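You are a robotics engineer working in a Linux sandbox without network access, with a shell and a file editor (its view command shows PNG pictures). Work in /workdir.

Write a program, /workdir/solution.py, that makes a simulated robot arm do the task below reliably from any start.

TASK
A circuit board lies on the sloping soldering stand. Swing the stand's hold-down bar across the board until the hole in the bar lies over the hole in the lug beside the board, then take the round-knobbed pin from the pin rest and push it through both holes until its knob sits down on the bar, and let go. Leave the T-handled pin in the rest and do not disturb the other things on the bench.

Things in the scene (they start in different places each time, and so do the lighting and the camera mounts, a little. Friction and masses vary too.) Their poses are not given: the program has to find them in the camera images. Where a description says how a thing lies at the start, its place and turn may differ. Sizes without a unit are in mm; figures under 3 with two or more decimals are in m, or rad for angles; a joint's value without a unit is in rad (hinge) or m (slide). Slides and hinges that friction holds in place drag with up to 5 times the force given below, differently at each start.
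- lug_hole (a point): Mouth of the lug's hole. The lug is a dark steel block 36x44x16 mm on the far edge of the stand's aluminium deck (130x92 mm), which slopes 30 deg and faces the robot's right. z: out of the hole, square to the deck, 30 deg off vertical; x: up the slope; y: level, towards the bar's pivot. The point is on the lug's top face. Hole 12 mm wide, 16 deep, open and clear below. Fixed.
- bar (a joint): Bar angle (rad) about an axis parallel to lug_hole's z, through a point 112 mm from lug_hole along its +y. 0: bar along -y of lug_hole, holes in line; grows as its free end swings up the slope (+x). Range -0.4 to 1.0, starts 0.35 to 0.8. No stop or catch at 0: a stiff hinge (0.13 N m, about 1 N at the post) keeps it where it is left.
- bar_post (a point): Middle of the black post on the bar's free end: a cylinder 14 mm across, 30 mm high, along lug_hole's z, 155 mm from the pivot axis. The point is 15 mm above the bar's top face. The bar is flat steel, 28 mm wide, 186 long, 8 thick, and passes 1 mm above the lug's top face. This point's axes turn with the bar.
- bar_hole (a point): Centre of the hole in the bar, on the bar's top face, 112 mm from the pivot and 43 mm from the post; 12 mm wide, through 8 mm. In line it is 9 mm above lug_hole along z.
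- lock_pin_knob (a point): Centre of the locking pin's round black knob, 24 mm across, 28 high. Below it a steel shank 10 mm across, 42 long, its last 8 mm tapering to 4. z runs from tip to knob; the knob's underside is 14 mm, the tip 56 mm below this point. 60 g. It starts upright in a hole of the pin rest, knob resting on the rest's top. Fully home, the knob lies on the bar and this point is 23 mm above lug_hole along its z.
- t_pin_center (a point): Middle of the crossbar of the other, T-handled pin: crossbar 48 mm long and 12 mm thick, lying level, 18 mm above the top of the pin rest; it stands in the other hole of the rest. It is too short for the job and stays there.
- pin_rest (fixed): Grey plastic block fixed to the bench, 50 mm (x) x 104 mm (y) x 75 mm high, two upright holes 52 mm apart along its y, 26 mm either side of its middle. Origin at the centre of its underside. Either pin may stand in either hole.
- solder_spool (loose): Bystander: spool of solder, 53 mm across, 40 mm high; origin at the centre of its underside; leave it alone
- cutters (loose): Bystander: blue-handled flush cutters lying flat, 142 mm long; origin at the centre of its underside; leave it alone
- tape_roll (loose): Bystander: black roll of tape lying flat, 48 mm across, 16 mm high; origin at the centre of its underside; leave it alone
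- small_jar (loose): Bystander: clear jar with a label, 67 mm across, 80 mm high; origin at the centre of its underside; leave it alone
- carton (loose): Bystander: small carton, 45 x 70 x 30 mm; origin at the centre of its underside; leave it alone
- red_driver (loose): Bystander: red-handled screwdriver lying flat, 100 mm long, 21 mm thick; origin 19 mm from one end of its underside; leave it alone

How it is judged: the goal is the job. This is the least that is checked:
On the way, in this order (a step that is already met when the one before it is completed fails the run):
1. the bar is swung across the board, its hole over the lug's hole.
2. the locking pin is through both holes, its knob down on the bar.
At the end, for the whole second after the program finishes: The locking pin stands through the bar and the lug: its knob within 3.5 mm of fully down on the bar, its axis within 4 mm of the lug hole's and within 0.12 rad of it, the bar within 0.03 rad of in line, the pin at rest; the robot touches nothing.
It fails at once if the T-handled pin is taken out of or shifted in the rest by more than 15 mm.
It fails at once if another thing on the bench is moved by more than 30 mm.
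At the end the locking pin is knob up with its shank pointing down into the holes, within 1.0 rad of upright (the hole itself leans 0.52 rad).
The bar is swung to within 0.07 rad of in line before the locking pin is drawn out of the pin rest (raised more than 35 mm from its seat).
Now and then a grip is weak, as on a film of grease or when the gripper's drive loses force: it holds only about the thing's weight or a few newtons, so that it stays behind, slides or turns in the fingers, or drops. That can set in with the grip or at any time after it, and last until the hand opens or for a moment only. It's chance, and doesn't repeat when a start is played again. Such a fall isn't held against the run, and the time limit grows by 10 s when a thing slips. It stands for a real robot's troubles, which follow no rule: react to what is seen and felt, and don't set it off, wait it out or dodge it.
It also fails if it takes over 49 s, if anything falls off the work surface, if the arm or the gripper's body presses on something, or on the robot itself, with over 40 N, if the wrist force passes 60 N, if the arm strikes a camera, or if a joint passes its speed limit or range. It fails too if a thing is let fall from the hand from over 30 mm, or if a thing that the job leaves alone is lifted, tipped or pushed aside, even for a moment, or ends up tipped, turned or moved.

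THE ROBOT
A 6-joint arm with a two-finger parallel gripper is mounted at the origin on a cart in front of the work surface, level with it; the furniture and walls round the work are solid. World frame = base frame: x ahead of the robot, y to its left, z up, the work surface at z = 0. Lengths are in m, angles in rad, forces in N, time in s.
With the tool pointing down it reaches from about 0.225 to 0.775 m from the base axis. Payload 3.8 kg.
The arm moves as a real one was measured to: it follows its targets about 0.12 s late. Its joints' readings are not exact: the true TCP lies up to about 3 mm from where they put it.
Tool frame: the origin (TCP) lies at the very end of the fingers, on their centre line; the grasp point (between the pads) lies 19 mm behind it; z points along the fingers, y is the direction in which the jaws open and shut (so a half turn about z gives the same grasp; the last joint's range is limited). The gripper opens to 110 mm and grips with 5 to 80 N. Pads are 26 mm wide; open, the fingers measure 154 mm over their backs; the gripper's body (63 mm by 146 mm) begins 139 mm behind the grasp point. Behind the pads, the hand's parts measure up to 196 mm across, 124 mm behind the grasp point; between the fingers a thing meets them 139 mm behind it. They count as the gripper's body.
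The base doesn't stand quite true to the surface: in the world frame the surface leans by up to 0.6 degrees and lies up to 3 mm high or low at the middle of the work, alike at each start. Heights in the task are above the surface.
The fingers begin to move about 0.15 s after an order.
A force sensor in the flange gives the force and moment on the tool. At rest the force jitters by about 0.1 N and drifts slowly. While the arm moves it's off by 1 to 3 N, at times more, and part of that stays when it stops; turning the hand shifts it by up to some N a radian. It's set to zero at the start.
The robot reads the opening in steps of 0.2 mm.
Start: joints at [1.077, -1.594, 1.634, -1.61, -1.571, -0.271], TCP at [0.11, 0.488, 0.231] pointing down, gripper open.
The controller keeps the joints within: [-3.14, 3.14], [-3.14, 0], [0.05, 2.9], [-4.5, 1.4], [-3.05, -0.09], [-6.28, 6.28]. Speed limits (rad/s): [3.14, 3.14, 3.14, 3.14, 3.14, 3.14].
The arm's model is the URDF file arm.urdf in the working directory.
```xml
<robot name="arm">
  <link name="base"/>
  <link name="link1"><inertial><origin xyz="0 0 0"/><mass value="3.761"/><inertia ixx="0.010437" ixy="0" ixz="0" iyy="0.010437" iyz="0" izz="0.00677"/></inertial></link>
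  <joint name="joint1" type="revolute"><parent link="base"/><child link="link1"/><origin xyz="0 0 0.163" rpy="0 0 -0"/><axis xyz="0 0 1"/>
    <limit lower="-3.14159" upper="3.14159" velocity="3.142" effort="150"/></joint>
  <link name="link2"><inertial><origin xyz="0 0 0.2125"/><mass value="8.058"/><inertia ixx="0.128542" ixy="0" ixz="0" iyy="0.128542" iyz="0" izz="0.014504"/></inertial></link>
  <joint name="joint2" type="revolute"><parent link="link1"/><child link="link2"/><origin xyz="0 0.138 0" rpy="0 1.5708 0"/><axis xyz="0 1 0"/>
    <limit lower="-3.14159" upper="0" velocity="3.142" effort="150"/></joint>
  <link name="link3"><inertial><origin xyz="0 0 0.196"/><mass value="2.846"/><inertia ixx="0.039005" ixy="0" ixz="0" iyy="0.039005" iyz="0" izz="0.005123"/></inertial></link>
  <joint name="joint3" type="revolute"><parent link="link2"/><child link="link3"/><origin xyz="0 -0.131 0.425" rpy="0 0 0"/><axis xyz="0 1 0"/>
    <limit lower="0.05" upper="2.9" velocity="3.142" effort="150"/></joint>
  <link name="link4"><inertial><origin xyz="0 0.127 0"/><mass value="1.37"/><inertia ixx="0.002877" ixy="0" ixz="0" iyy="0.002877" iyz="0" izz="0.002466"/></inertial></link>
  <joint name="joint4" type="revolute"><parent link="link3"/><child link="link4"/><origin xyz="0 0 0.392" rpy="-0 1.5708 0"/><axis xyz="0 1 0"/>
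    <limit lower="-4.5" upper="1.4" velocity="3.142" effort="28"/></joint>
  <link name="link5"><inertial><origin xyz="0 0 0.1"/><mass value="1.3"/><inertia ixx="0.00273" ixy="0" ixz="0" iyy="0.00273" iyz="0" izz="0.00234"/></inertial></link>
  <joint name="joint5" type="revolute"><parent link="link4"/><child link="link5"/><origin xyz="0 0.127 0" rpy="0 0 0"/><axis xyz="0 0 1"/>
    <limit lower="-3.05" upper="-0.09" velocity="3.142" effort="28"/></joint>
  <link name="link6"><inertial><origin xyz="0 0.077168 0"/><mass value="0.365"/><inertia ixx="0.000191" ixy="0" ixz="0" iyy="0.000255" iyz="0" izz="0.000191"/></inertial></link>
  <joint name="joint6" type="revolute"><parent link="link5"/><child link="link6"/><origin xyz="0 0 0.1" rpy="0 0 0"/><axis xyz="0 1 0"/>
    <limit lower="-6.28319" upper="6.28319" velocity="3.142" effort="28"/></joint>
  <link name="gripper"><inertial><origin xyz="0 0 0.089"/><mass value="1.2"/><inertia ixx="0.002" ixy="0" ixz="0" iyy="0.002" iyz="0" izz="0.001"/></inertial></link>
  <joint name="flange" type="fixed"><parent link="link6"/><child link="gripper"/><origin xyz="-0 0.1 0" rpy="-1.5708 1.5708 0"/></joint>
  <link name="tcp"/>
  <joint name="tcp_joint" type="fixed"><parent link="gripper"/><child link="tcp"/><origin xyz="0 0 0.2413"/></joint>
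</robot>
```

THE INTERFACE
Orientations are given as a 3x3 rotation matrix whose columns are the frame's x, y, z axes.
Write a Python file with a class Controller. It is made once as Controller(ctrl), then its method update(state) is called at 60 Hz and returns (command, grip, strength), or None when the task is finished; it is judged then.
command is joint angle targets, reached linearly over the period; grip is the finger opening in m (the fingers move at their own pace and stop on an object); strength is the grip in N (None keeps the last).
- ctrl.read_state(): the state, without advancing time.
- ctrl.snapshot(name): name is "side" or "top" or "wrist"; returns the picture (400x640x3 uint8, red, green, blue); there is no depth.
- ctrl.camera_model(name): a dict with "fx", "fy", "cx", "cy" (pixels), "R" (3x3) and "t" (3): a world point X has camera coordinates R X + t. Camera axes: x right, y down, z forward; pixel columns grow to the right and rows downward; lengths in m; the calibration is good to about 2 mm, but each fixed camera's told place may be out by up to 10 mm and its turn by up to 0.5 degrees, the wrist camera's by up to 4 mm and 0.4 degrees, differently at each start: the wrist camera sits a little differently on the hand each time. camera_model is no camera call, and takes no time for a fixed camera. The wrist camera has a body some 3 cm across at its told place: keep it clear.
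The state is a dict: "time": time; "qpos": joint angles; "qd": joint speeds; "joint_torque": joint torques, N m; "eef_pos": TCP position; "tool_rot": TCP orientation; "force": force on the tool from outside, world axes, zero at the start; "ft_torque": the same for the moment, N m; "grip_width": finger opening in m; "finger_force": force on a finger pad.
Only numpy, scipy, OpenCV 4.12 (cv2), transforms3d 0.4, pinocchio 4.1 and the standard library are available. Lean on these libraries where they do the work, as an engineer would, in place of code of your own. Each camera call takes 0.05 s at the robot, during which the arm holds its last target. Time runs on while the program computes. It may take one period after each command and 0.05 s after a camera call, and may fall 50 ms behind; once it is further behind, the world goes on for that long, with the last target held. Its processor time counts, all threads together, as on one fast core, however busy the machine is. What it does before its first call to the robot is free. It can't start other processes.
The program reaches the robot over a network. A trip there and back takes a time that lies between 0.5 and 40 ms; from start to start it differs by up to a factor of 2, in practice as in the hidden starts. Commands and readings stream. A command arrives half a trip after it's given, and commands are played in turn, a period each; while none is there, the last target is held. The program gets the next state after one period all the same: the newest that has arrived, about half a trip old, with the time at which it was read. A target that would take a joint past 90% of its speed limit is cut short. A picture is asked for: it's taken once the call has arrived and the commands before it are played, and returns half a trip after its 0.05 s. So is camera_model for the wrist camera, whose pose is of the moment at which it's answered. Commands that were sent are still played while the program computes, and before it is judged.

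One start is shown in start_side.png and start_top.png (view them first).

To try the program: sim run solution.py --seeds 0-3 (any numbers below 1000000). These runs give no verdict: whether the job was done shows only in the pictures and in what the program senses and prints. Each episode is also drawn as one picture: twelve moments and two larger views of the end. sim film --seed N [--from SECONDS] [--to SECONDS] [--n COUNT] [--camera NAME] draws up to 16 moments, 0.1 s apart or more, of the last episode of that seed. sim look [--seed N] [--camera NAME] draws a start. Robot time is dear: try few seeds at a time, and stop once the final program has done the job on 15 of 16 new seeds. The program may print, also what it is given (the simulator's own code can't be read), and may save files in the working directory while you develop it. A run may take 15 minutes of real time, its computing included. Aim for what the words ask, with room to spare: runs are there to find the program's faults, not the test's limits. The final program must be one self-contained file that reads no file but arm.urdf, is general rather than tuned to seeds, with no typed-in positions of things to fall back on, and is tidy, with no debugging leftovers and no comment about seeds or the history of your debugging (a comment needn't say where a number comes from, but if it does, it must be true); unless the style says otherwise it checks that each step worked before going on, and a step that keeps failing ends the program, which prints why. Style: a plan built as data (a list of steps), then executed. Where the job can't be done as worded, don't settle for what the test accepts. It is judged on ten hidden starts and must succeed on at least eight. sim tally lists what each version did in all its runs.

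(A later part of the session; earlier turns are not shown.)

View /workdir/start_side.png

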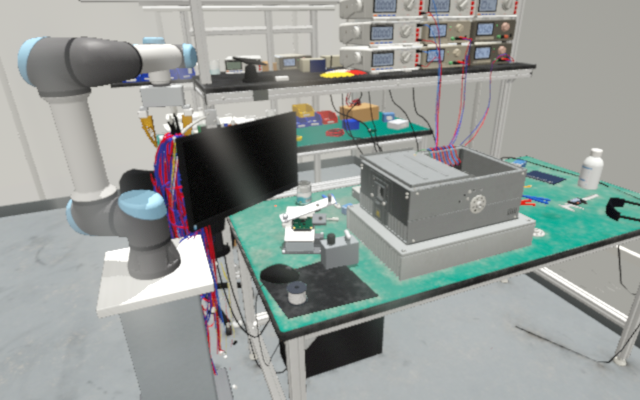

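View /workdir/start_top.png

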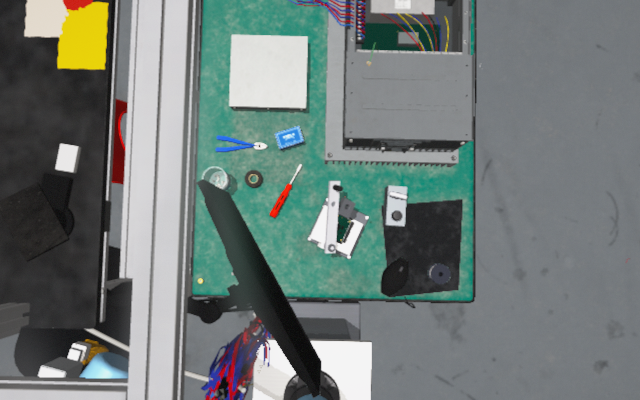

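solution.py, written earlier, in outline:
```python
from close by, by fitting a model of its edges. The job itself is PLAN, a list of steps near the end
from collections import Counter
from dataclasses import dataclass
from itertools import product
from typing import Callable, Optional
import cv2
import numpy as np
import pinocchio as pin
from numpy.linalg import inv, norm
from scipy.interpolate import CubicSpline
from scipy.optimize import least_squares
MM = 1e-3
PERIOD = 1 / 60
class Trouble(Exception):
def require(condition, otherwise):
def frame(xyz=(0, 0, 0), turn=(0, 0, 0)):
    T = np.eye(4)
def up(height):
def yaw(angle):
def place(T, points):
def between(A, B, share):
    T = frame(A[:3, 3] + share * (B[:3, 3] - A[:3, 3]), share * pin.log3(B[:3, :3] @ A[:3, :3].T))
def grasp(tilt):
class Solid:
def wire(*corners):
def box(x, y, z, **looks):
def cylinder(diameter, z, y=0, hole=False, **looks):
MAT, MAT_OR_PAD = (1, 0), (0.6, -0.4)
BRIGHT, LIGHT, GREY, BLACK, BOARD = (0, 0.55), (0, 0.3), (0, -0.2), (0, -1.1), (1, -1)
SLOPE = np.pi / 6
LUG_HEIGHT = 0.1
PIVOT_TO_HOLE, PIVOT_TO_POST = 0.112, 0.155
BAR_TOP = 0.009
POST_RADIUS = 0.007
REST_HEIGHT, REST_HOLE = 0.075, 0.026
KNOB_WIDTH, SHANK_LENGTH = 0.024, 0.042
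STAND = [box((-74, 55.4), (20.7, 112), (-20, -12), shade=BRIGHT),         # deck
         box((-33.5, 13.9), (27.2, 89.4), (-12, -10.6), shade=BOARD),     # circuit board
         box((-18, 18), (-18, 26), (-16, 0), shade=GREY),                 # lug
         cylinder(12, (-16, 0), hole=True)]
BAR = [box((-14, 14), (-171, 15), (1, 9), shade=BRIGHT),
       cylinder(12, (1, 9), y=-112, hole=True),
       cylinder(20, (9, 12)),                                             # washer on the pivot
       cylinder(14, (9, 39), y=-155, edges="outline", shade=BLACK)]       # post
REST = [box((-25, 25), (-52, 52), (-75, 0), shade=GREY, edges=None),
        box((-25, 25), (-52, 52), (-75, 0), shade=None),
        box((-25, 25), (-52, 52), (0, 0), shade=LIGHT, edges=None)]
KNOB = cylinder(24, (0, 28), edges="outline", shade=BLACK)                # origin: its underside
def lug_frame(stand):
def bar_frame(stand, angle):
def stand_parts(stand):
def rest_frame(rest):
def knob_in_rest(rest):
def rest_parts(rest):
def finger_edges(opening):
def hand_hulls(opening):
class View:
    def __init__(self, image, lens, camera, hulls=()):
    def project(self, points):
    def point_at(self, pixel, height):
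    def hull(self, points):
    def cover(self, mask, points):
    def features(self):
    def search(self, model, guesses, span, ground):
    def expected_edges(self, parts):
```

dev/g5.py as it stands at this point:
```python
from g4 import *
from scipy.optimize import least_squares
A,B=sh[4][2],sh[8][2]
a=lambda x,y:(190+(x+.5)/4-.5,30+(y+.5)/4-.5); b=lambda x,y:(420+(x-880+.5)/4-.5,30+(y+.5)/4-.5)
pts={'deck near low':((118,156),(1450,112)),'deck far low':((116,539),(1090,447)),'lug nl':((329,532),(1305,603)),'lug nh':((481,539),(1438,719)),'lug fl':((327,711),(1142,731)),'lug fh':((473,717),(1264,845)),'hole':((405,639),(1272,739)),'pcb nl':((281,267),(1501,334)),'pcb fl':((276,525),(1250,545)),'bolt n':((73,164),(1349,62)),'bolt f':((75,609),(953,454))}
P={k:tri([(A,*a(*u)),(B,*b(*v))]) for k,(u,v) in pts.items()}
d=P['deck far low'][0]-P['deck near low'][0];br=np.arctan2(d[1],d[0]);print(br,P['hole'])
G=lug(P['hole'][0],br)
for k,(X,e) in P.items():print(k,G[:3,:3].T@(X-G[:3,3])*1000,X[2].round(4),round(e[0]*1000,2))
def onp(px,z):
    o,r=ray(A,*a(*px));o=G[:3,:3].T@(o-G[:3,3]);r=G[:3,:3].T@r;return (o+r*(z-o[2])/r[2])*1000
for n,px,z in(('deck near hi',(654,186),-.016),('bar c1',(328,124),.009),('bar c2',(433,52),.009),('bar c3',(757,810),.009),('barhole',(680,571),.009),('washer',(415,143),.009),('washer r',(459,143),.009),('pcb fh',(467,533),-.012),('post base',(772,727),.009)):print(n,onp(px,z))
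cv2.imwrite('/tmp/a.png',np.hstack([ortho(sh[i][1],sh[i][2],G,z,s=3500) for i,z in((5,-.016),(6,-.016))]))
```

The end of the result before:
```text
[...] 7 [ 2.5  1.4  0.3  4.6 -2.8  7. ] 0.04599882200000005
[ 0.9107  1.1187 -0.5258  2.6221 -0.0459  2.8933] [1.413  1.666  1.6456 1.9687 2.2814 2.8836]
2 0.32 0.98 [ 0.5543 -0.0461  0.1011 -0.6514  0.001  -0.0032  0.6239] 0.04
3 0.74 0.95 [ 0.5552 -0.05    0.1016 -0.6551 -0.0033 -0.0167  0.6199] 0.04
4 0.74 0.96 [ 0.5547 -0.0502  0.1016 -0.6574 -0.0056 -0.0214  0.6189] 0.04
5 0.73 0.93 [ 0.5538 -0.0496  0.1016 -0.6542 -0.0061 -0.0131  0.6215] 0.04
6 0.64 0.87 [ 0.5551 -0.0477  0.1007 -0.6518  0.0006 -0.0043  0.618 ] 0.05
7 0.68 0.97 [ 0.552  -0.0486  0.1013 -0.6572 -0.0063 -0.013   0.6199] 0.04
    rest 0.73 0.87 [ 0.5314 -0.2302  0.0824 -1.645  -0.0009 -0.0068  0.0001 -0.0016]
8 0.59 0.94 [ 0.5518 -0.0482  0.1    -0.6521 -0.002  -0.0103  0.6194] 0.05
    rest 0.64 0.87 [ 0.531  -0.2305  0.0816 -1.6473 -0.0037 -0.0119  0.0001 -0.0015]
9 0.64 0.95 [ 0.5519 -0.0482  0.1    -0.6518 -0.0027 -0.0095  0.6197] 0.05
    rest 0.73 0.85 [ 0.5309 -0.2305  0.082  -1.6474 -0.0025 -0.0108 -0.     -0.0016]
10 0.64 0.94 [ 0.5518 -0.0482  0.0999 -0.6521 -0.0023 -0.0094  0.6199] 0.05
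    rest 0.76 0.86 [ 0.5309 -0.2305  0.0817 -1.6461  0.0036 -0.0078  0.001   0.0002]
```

```bash
cd /workdir; sed -i 's/^REST_SPREAD = .*/REST_SPREAD = (0.01, 0.01, 0.006, 0.1, 0.008, 0.008, 0.001, 0.001)/' solution.py
cat > dev/go.sh <<'E'
cd /workdir; cat solution.py dev/hooks.py $2 > dev/dbg.py; sim run dev/dbg.py --seeds $1
E
cat > dev/show.py <<'E'
import sys,pickle,cv2,numpy as np,glob
np.set_printoptions(precision=2,suppress=True,linewidth=170)
f=sys.argv[1] if len(sys.argv)>1 and sys.argv[1]!='-' else sorted(glob.glob('/workdir/dev/data/run_*.pkl'))[-1]
d=pickle.load(open(f,'rb'));out=[];s=2.5
ids=[int(x) for x in sys.argv[2].split(',')] if len(sys.argv)>2 else range(2,len(d['views']))
for n in ids:
    v=d['views'][n];im=cv2.resize(v['image'][:,:,::-1].astype(np.uint8),None,fx=s,fy=s,interpolation=cv2.INTER_CUBIC)
    for k,px in d['fits']:
        if k==n:
            for u in px:cv2.circle(im,tuple(np.round((u+.5)*s-.5).astype(int)),1,(0,0,255),-1)
    im=im[int(30*s):int(300*s),int(190*s):int(440*s)].copy();cv2.putText(im,f"{n} t={v['t']:.1f}",(5,20),0,.7,(0,255,255),2);out.append(im)
while len(out)%3:out.append(out[0]*0)
cv2.imwrite('/tmp/a.png',np.vstack([np.hstack(out[i:i+3]) for i in range(0,len(out),3)]))
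E
cat > dev/tr.py <<'E'
import sys,pickle,numpy as np,glob,os;os.chdir('/workdir');sys.path.insert(0,'/workdir')
from solution import *
np.set_printoptions(precision=1,suppress=True,linewidth=170,floatmode='fixed')
f=sys.argv[1] if sys.argv[1]!='-' else sorted(glob.glob('/workdir/dev/data/run_*.pkl'))[-1]
d=pickle.load(open(f,'rb'));K=Kinematics();G=lug_frame(d['job']['stand']);a,b,n=float(sys.argv[2]),float(sys.argv[3]),int(sys.argv[4])
for st,q,o in d['ticks'][::n]:
    if a<=st['time']<=b:print(f"{st['time']:.2f}",place(inv(G),st['eef_pos'])*1000,'cmd',place(inv(G),K.pose(q)[:3,3])*1000,'F',G[:3,:3].T@st['force'],f"w {st['grip_width']*1000:.1f} ff {st['finger_force']:.1f}")
E
bash dev/go.sh 2; python3 dev/show.py
```

View /tmp/a.png

```text
seed 2: ran (22.97 s, 0.32 s of it while the program computed)
  peaks (forces smoothed over 0.04 s; joint_speed as a share of its limit): {'wrist_N': 3.9, 'joint_speed': 0.65}
  printed:
       t=0.0 view 0 fit fingers share 0.99 cpu 0.02 [0.0003, -0.0009, -0.0026, 0.0029, -0.0016, -0.0007] moved [0.3, -0.9, -2.6, 2.9, -1.6, -0.7]
       view 1 search stand_parts 0.69 cpu 0.20 [0.559, -0.045, 0.1, -0.65, 0.0, 0.0, 0.57]
       view 1 search stand_parts 0.69 cpu 0.29 [0.559, -0.048, 0.1, -0.7, 0.0, 0.0, 0.616]
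       view 1 search rest_parts 0.83 cpu 0.20 [0.537, -0.228, 0.075, -1.696, 0.0, 0.0, 0.0, 0.0]
       view 2 search stand_parts 0.74 cpu 0.15 [0.554, -0.049, 0.1, -0.66, 0.0, 0.0, 0.616]
       t=5.6 view 2 fit stand_parts share 0.94 cpu 0.02 [0.555, -0.0506, 0.1015, -0.6562, -0.0069, -0.0165, 0.6202] moved [1.1, -1.6, 1.5, 3.8, -6.9, -16.5, 4.2]
       t=10.8 view 3 fit stand_parts share 0.94 cpu 0.03 [0.5535, -0.0503, 0.1017, -0.6588, -0.013, -0.0197, 0.0138] moved [-1.5, 0.3, 0.2, -2.7, -6.1, -3.2, 13.8]
     10.8 s  swing the bar: the bar is 0.014 rad out of line
       t=14.4 view 4 fit stand_parts share 0.94 cpu 0.03 [0.5534, -0.0502, 0.1016, -0.6602, -0.015, -0.0221, 0.012] moved [-0.1, 0.1, -0.1, -1.4, -2.0, -2.4, 12.0]
     14.4 s  swing the bar: the bar is 0.012 rad out of line
       t=17.9 view 5 fit stand_parts share 0.94 cpu 0.03 [0.5534, -0.0502, 0.1016, -0.6607, -0.0151, -0.0227, 0.012] moved [0.0, 0.0, -0.0, -0.5, -0.1, -0.6, 12.0]
     17.9 s  swing the bar: the bar is 0.012 rad out of line
       t=21.5 view 6 fit stand_parts share 0.95 cpu 0.03 [0.5534, -0.0502, 0.1017, -0.661, -0.0153, -0.0234, 0.012] moved [-0.0, -0.0, 0.1, -0.3, -0.2, -0.8, 12.0]
     21.5 s  swing the bar: the bar is 0.012 rad out of line
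    Giving up: 'swing the bar' failed 4 times.
       log dev/data/run_218636412.pkl
seed 2 drawn, picture: /workdir/pics/film_5_2.png
1 run
```

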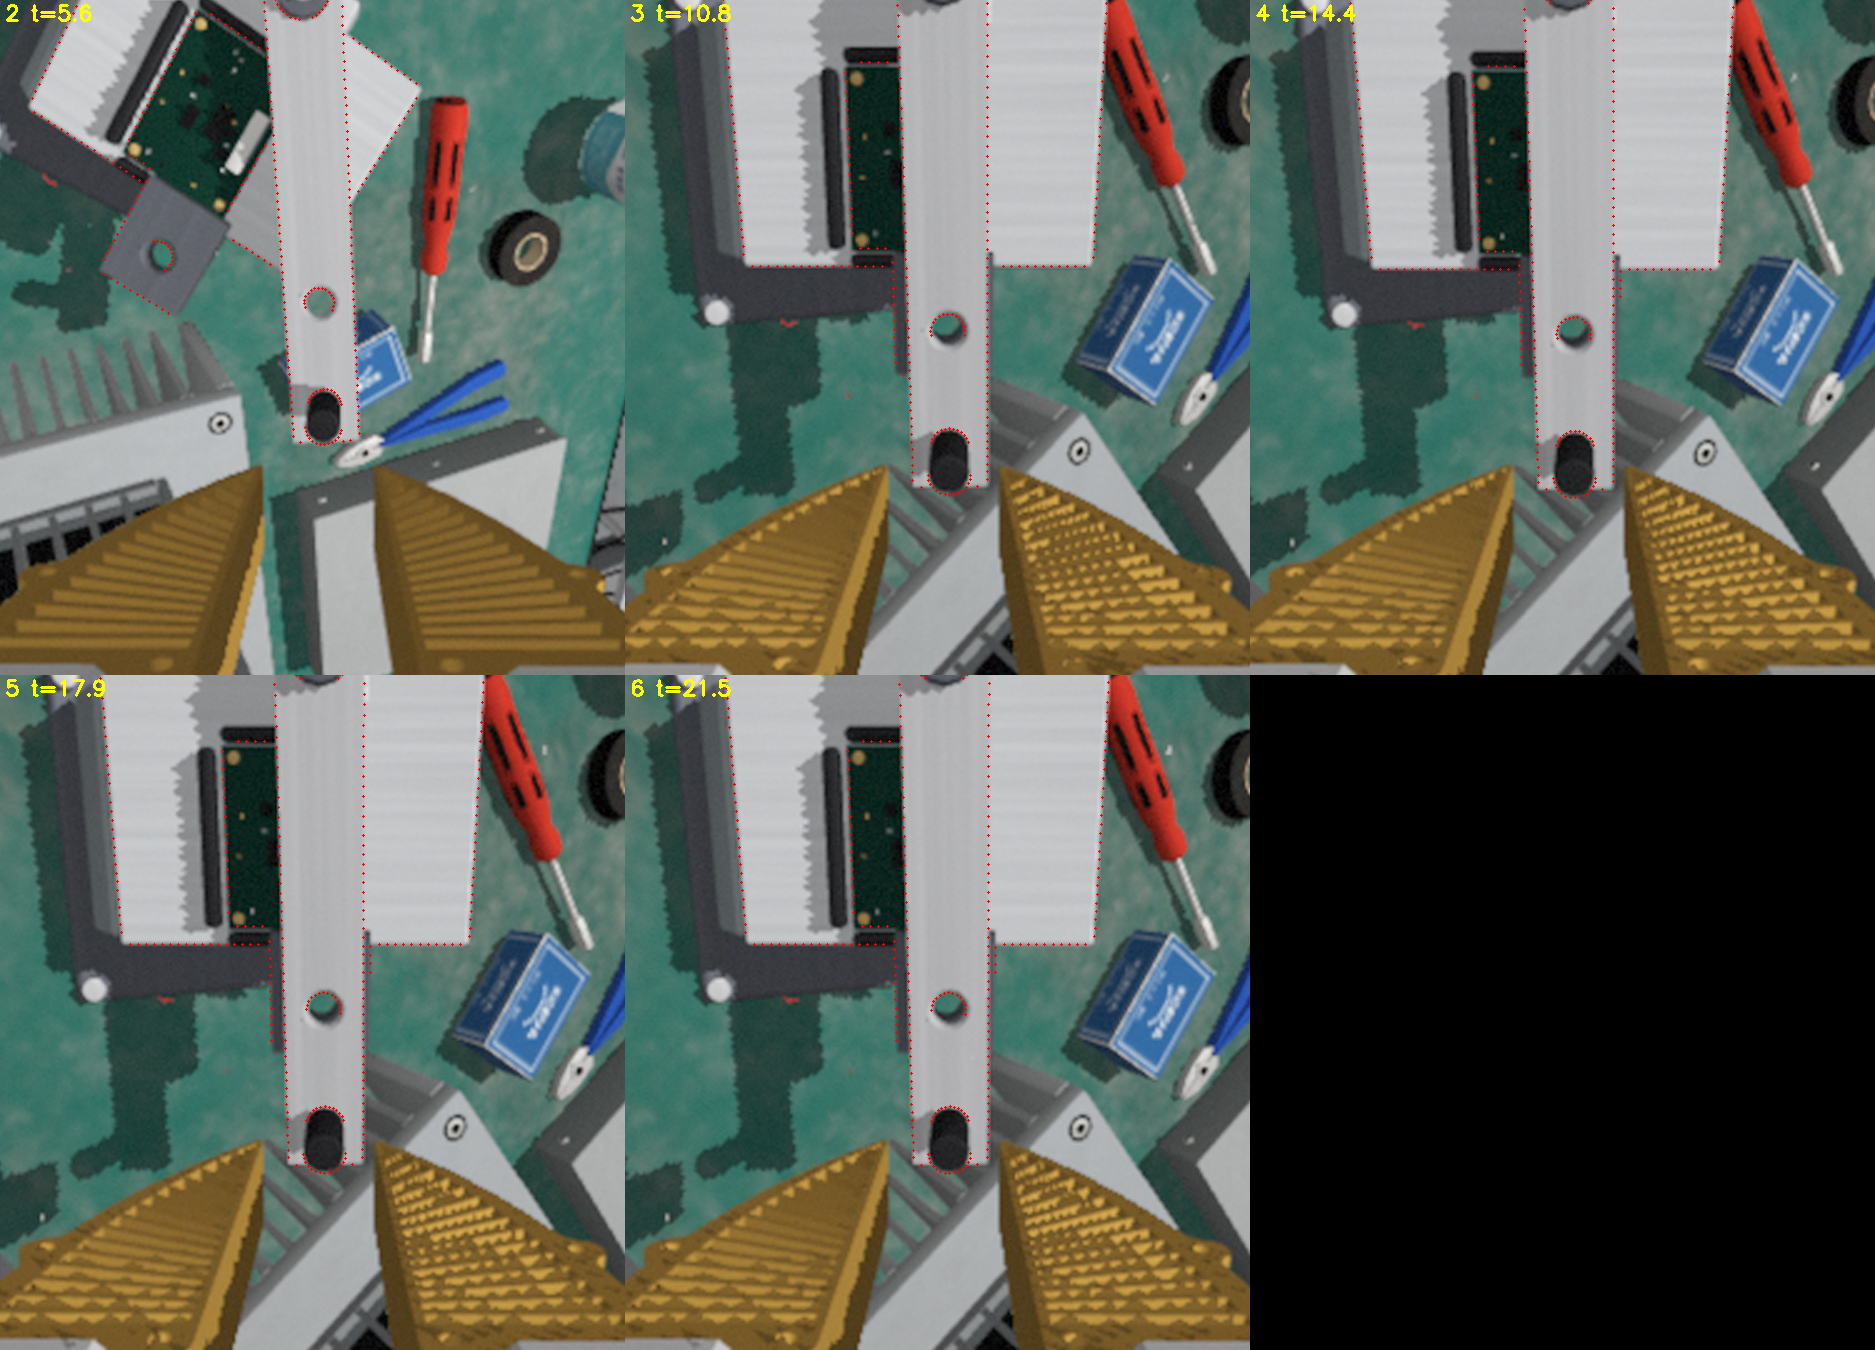

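```bash
cd /workdir; python3 dev/tr.py - 6.5 14 6
```

```text
6.53 [ 90.5 -16.2  37.1] cmd [ 90.5 -16.0  26.6] F [0.5 1.8 0.3] w 34.1 ff 0.0
6.62 [ 90.5 -16.1  29.6] cmd [ 90.5 -16.0  20.8] F [0.2 2.6 0.9] w 34.1 ff 0.0
6.72 [ 90.5 -16.0  23.3] cmd [ 90.5 -15.9  17.8] F [ 1.7  2.7 -0.6] w 34.1 ff 0.0
6.83 [ 90.5 -15.9  19.2] cmd [ 90.3 -16.1  17.5] F [1.6 2.3 0.3] w 34.1 ff 0.0
6.92 [ 90.3 -16.0  17.8] cmd [ 89.1 -16.9  17.5] F [1.8 2.7 0.8] w 34.1 ff 0.0
7.03 [ 89.5 -16.7  17.6] cmd [ 87.1 -18.3  17.5] F [1.7 3.0 0.3] w 34.1 ff 0.0
7.12 [ 87.8 -17.8  17.5] cmd [ 84.2 -20.2  17.5] F [1.8 2.4 0.5] w 34.1 ff 0.0
7.22 [ 85.2 -19.5  17.5] cmd [ 80.5 -22.5  17.4] F [1.4 3.1 0.6] w 34.1 ff 0.0
7.33 [ 81.9 -21.6  17.5] cmd [ 76.1 -25.0  17.4] F [0.9 3.5 0.6] w 34.1 ff 0.0
7.42 [ 78.1 -23.9  17.4] cmd [ 71.1 -27.7  17.4] F [2.5 4.5 0.9] w 34.1 ff 1.5
7.53 [ 73.4 -26.4  17.3] cmd [ 65.5 -30.4  17.3] F [4.6 4.3 0.9] w 34.1 ff 1.5
7.62 [ 68.0 -29.2  17.3] cmd [ 59.5 -33.1  17.3] F [3.6 4.4 0.9] w 34.1 ff 1.5
7.72 [ 62.1 -31.8  17.2] cmd [ 53.0 -35.6  17.2] F [ 2.4  4.5 -0.1] w 34.1 ff 1.4
7.83 [ 55.9 -34.3  17.1] cmd [ 46.3 -37.8  17.2] F [2.8 5.1 1.8] w 34.1 ff 1.4
7.92 [ 49.3 -36.7  17.1] cmd [ 39.5 -39.7  17.1] F [3.4 5.1 1.4] w 34.1 ff 1.4
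8.03 [ 42.5 -38.7  17.0] cmd [ 32.6 -41.4  17.1] F [3.8 4.9 1.2] w 34.1 ff 1.4
8.12 [ 35.6 -40.4  17.0] cmd [ 25.8 -42.6  17.1] F [4.9 4.7 1.4] w 34.1 ff 1.4
8.22 [ 28.8 -41.8  17.0] cmd [ 19.3 -43.6  17.1] F [3.2 4.9 1.1] w 34.1 ff 1.4
8.32 [ 22.2 -42.8  16.9] cmd [ 13.1 -44.2  17.0] F [3.8 5.0 0.4] w 34.1 ff 1.4
8.43 [ 15.9 -43.6  16.9] cmd [  7.4 -44.6  17.0] F [3.7 3.6 0.5] w 34.1 ff 1.3
8.53 [ 10.1 -44.1  16.9] cmd [  2.4 -44.7  17.0] F [4.0 3.6 0.3] w 34.1 ff 1.3
8.62 [  4.8 -44.3  16.8] cmd [ -2.0 -44.7  17.0] F [3.5 4.2 0.0] w 34.1 ff 1.3
8.72 [  0.2 -44.4  16.8] cmd [ -5.4 -44.6  17.0] F [ 3.9  3.1 -1.1] w 34.1 ff 1.3
8.82 [ -3.6 -44.3  16.8] cmd [ -7.9 -44.5  17.0] F [3.6 3.9 0.5] w 34.1 ff 1.3
8.93 [ -6.5 -44.2  16.8] cmd [ -9.3 -44.4  17.0] F [ 4.0  4.1 -0.0] w 34.1 ff 1.3
9.03 [ -8.3 -44.1  16.8] cmd [ -9.6 -44.4  17.0] F [3.5 4.1 0.4] w 34.1 ff 1.3
9.12 [ -9.0 -44.1  16.8] cmd [ -9.6 -44.4  17.0] F [4.1 3.7 0.2] w 34.1 ff 1.3
9.22 [ -9.2 -44.1  16.8] cmd [ -9.6 -44.4  17.0] F [ 4.0  3.7 -0.2] w 34.1 ff 1.3
9.32 [ -9.2 -44.1  16.8] cmd [ -9.6 -44.4  17.0] F [4.1 3.7 0.2] w 34.1 ff 1.3
9.43 [ -9.2 -44.1  16.8] cmd [ -9.6 -44.4  17.0] F [4.1 4.0 0.4] w 34.1 ff 1.3
9.53 [ -9.2 -44.1  16.8] cmd [ -9.6 -44.4  17.0] F [4.0 4.0 0.4] w 34.1 ff 1.3
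9.62 [ -9.2 -44.1  16.8] cmd [ -9.6 -44.4  17.0] F [4.0 4.0 0.6] w 34.1 ff 1.3
9.72 [ -9.2 -44.1  16.8] cmd [ -9.6 -44.4  17.0] F [3.9 3.9 0.1] w 34.1 ff 1.3
9.82 [ -9.1 -44.1  16.8] cmd [ -7.3 -44.4  17.0] F [4.0 3.8 0.2] w 34.1 ff 1.3
9.93 [ -7.9 -44.3  16.9] cmd [ -1.9 -44.6  17.0] F [-0.3  1.3  0.8] w 34.1 ff 0.0
10.03 [ -3.8 -44.6  17.0] cmd [  0.4 -44.7  17.2] F [2.1 2.4 0.8] w 34.1 ff 0.0
10.12 [ -0.7 -44.6  17.4] cmd [  0.4 -44.8  26.1] F [ 1.1  0.9 -0.5] w 34.1 ff 0.0
10.22 [  0.0 -44.5  23.1] cmd [  0.3 -45.0  41.5] F [ 0.7  1.3 -0.7] w 34.1 ff 0.0
10.32 [  0.3 -44.9  35.9] cmd [  0.3 -45.1  54.7] F [ 0.5  0.2 -0.7] w 34.1 ff 0.0
10.43 [  0.3 -45.3  49.4] cmd [  0.3 -45.2  58.0] F [0.7 1.6 1.5] w 34.1 ff 0.0
10.53 [  0.4 -45.5  56.3] cmd [  0.3 -45.2  58.0] F [1.2 1.7 0.6] w 34.1 ff 0.0
10.62 [  0.3 -45.4  57.8] cmd [  0.3 -45.2  58.0] F [1.2 1.5 0.2] w 34.1 ff 0.0
10.72 [  0.3 -45.2  57.9] cmd [  0.3 -45.2  58.0] F [ 1.5  1.5 -0.1] w 34.1 ff 0.0
10.89 [  0.3 -45.2  58.0] cmd [  0.7 -44.8  58.2] F [1.3 1.2 0.3] w 34.1 ff 0.0
10.99 [  0.6 -44.9  58.1] cmd [  1.8 -43.8  58.6] F [1.1 0.7 0.1] w 34.1 ff 0.0
11.09 [  1.3 -44.2  58.5] cmd [  2.1 -43.4  58.6] F [1.2 1.8 0.5] w 34.1 ff 0.0
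11.19 [  2.0 -43.6  58.5] cmd [  2.1 -43.4  55.5] F [1.4 1.5 1.0] w 34.1 ff 0.0
11.29 [  2.2 -43.5  56.5] cmd [  2.1 -43.4  49.7] F [1.5 2.0 1.3] w 34.1 ff 0.0
11.39 [  2.1 -43.5  51.8] cmd [  2.1 -43.3  42.3] F [0.2 1.5 1.3] w 34.1 ff 0.0
11.49 [  2.2 -43.4  45.1] cmd [  2.1 -43.3  34.3] F [0.6 1.5 0.7] w 34.1 ff 0.0
11.59 [  2.1 -43.4  37.4] cmd [  2.1 -43.3  26.9] F [ 1.4  1.3 -0.2] w 34.1 ff 0.0
11.69 [  2.1 -43.3  29.9] cmd [  2.1 -43.2  21.1] F [0.8 1.6 0.2] w 34.1 ff 0.0
11.79 [  2.1 -43.3  23.5] cmd [  2.1 -43.2  18.0] F [1.6 1.4 1.0] w 34.1 ff 0.0
11.89 [  2.1 -43.2  19.5] cmd [  1.9 -43.2  17.8] F [1.0 1.3 0.4] w 34.1 ff 0.0
11.99 [  1.9 -43.2  18.1] cmd [  0.6 -43.2  17.8] F [1.4 1.6 1.0] w 34.1 ff 0.0
12.09 [  1.0 -43.2  17.8] cmd [ -1.3 -43.2  17.8] F [1.4 1.6 0.6] w 34.1 ff 0.0
12.19 [ -0.6 -43.2  17.8] cmd [ -3.6 -43.2  17.8] F [1.6 1.1 0.6] w 34.1 ff 0.0
12.29 [ -2.7 -43.2  17.9] cmd [ -5.9 -43.1  17.8] F [1.2 1.1 0.4] w 34.1 ff 0.0
12.39 [ -5.0 -43.1  17.8] cmd [ -8.0 -43.0  17.8] F [1.6 1.5 0.6] w 34.1 ff 0.0
12.49 [ -7.1 -43.1  17.8] cmd [ -9.5 -43.0  17.8] F [0.7 0.6 0.5] w 34.1 ff 0.0
12.59 [ -8.8 -43.0  17.8] cmd [-10.0 -42.9  17.8] F [1.6 1.3 0.3] w 34.1 ff 0.5
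12.69 [ -9.3 -42.9  17.8] cmd [-10.0 -42.9  17.8] F [4.1 1.5 0.7] w 34.1 ff 1.4
12.79 [ -9.5 -42.9  17.8] cmd [-10.0 -42.9  17.8] F [4.1 1.7 0.4] w 34.1 ff 1.4
12.89 [ -9.5 -42.9  17.8] cmd [-10.0 -42.9  17.8] F [4.5 2.0 0.6] w 34.1 ff 1.4
12.99 [ -9.6 -42.9  17.8] cmd [-10.0 -42.9  17.8] F [4.2 1.5 0.6] w 34.1 ff 1.4
13.09 [ -9.6 -42.9  17.8] cmd [-10.0 -42.9  17.8] F [4.2 1.9 0.4] w 34.1 ff 1.4
13.19 [ -9.6 -42.9  17.8] cmd [-10.0 -42.9  17.8] F [4.0 1.6 0.3] w 34.1 ff 1.4
13.29 [ -9.6 -42.9  17.8] cmd [-10.0 -42.9  17.8] F [4.3 1.7 0.5] w 34.1 ff 1.4
13.39 [ -9.6 -42.9  17.8] cmd [ -9.1 -42.9  17.8] F [4.4 1.7 0.5] w 34.1 ff 1.4
13.49 [ -9.0 -42.9  17.8] cmd [ -4.1 -43.1  17.8] F [1.8 1.6 0.4] w 34.1 ff 0.5
13.59 [ -5.8 -43.1  17.8] cmd [ -0.1 -43.2  17.8] F [-0.6  1.7  0.4] w 34.1 ff 0.0
13.69 [ -1.8 -43.2  17.8] cmd [ -0.0 -43.3  22.8] F [ 1.5  1.0 -0.1] w 34.1 ff 0.0
13.79 [ -0.5 -43.0  21.1] cmd [ -0.0 -43.3  37.0] F [ 0.7  1.0 -0.8] w 34.1 ff 0.0
13.89 [ -0.2 -43.1  31.9] cmd [ -0.0 -43.4  51.9] F [ 1.5  2.2 -0.0] w 34.1 ff 0.0
13.99 [ -0.1 -43.5  46.0] cmd [ -0.0 -43.4  58.8] F [0.7 1.8 1.2] w 34.1 ff 0.0
```

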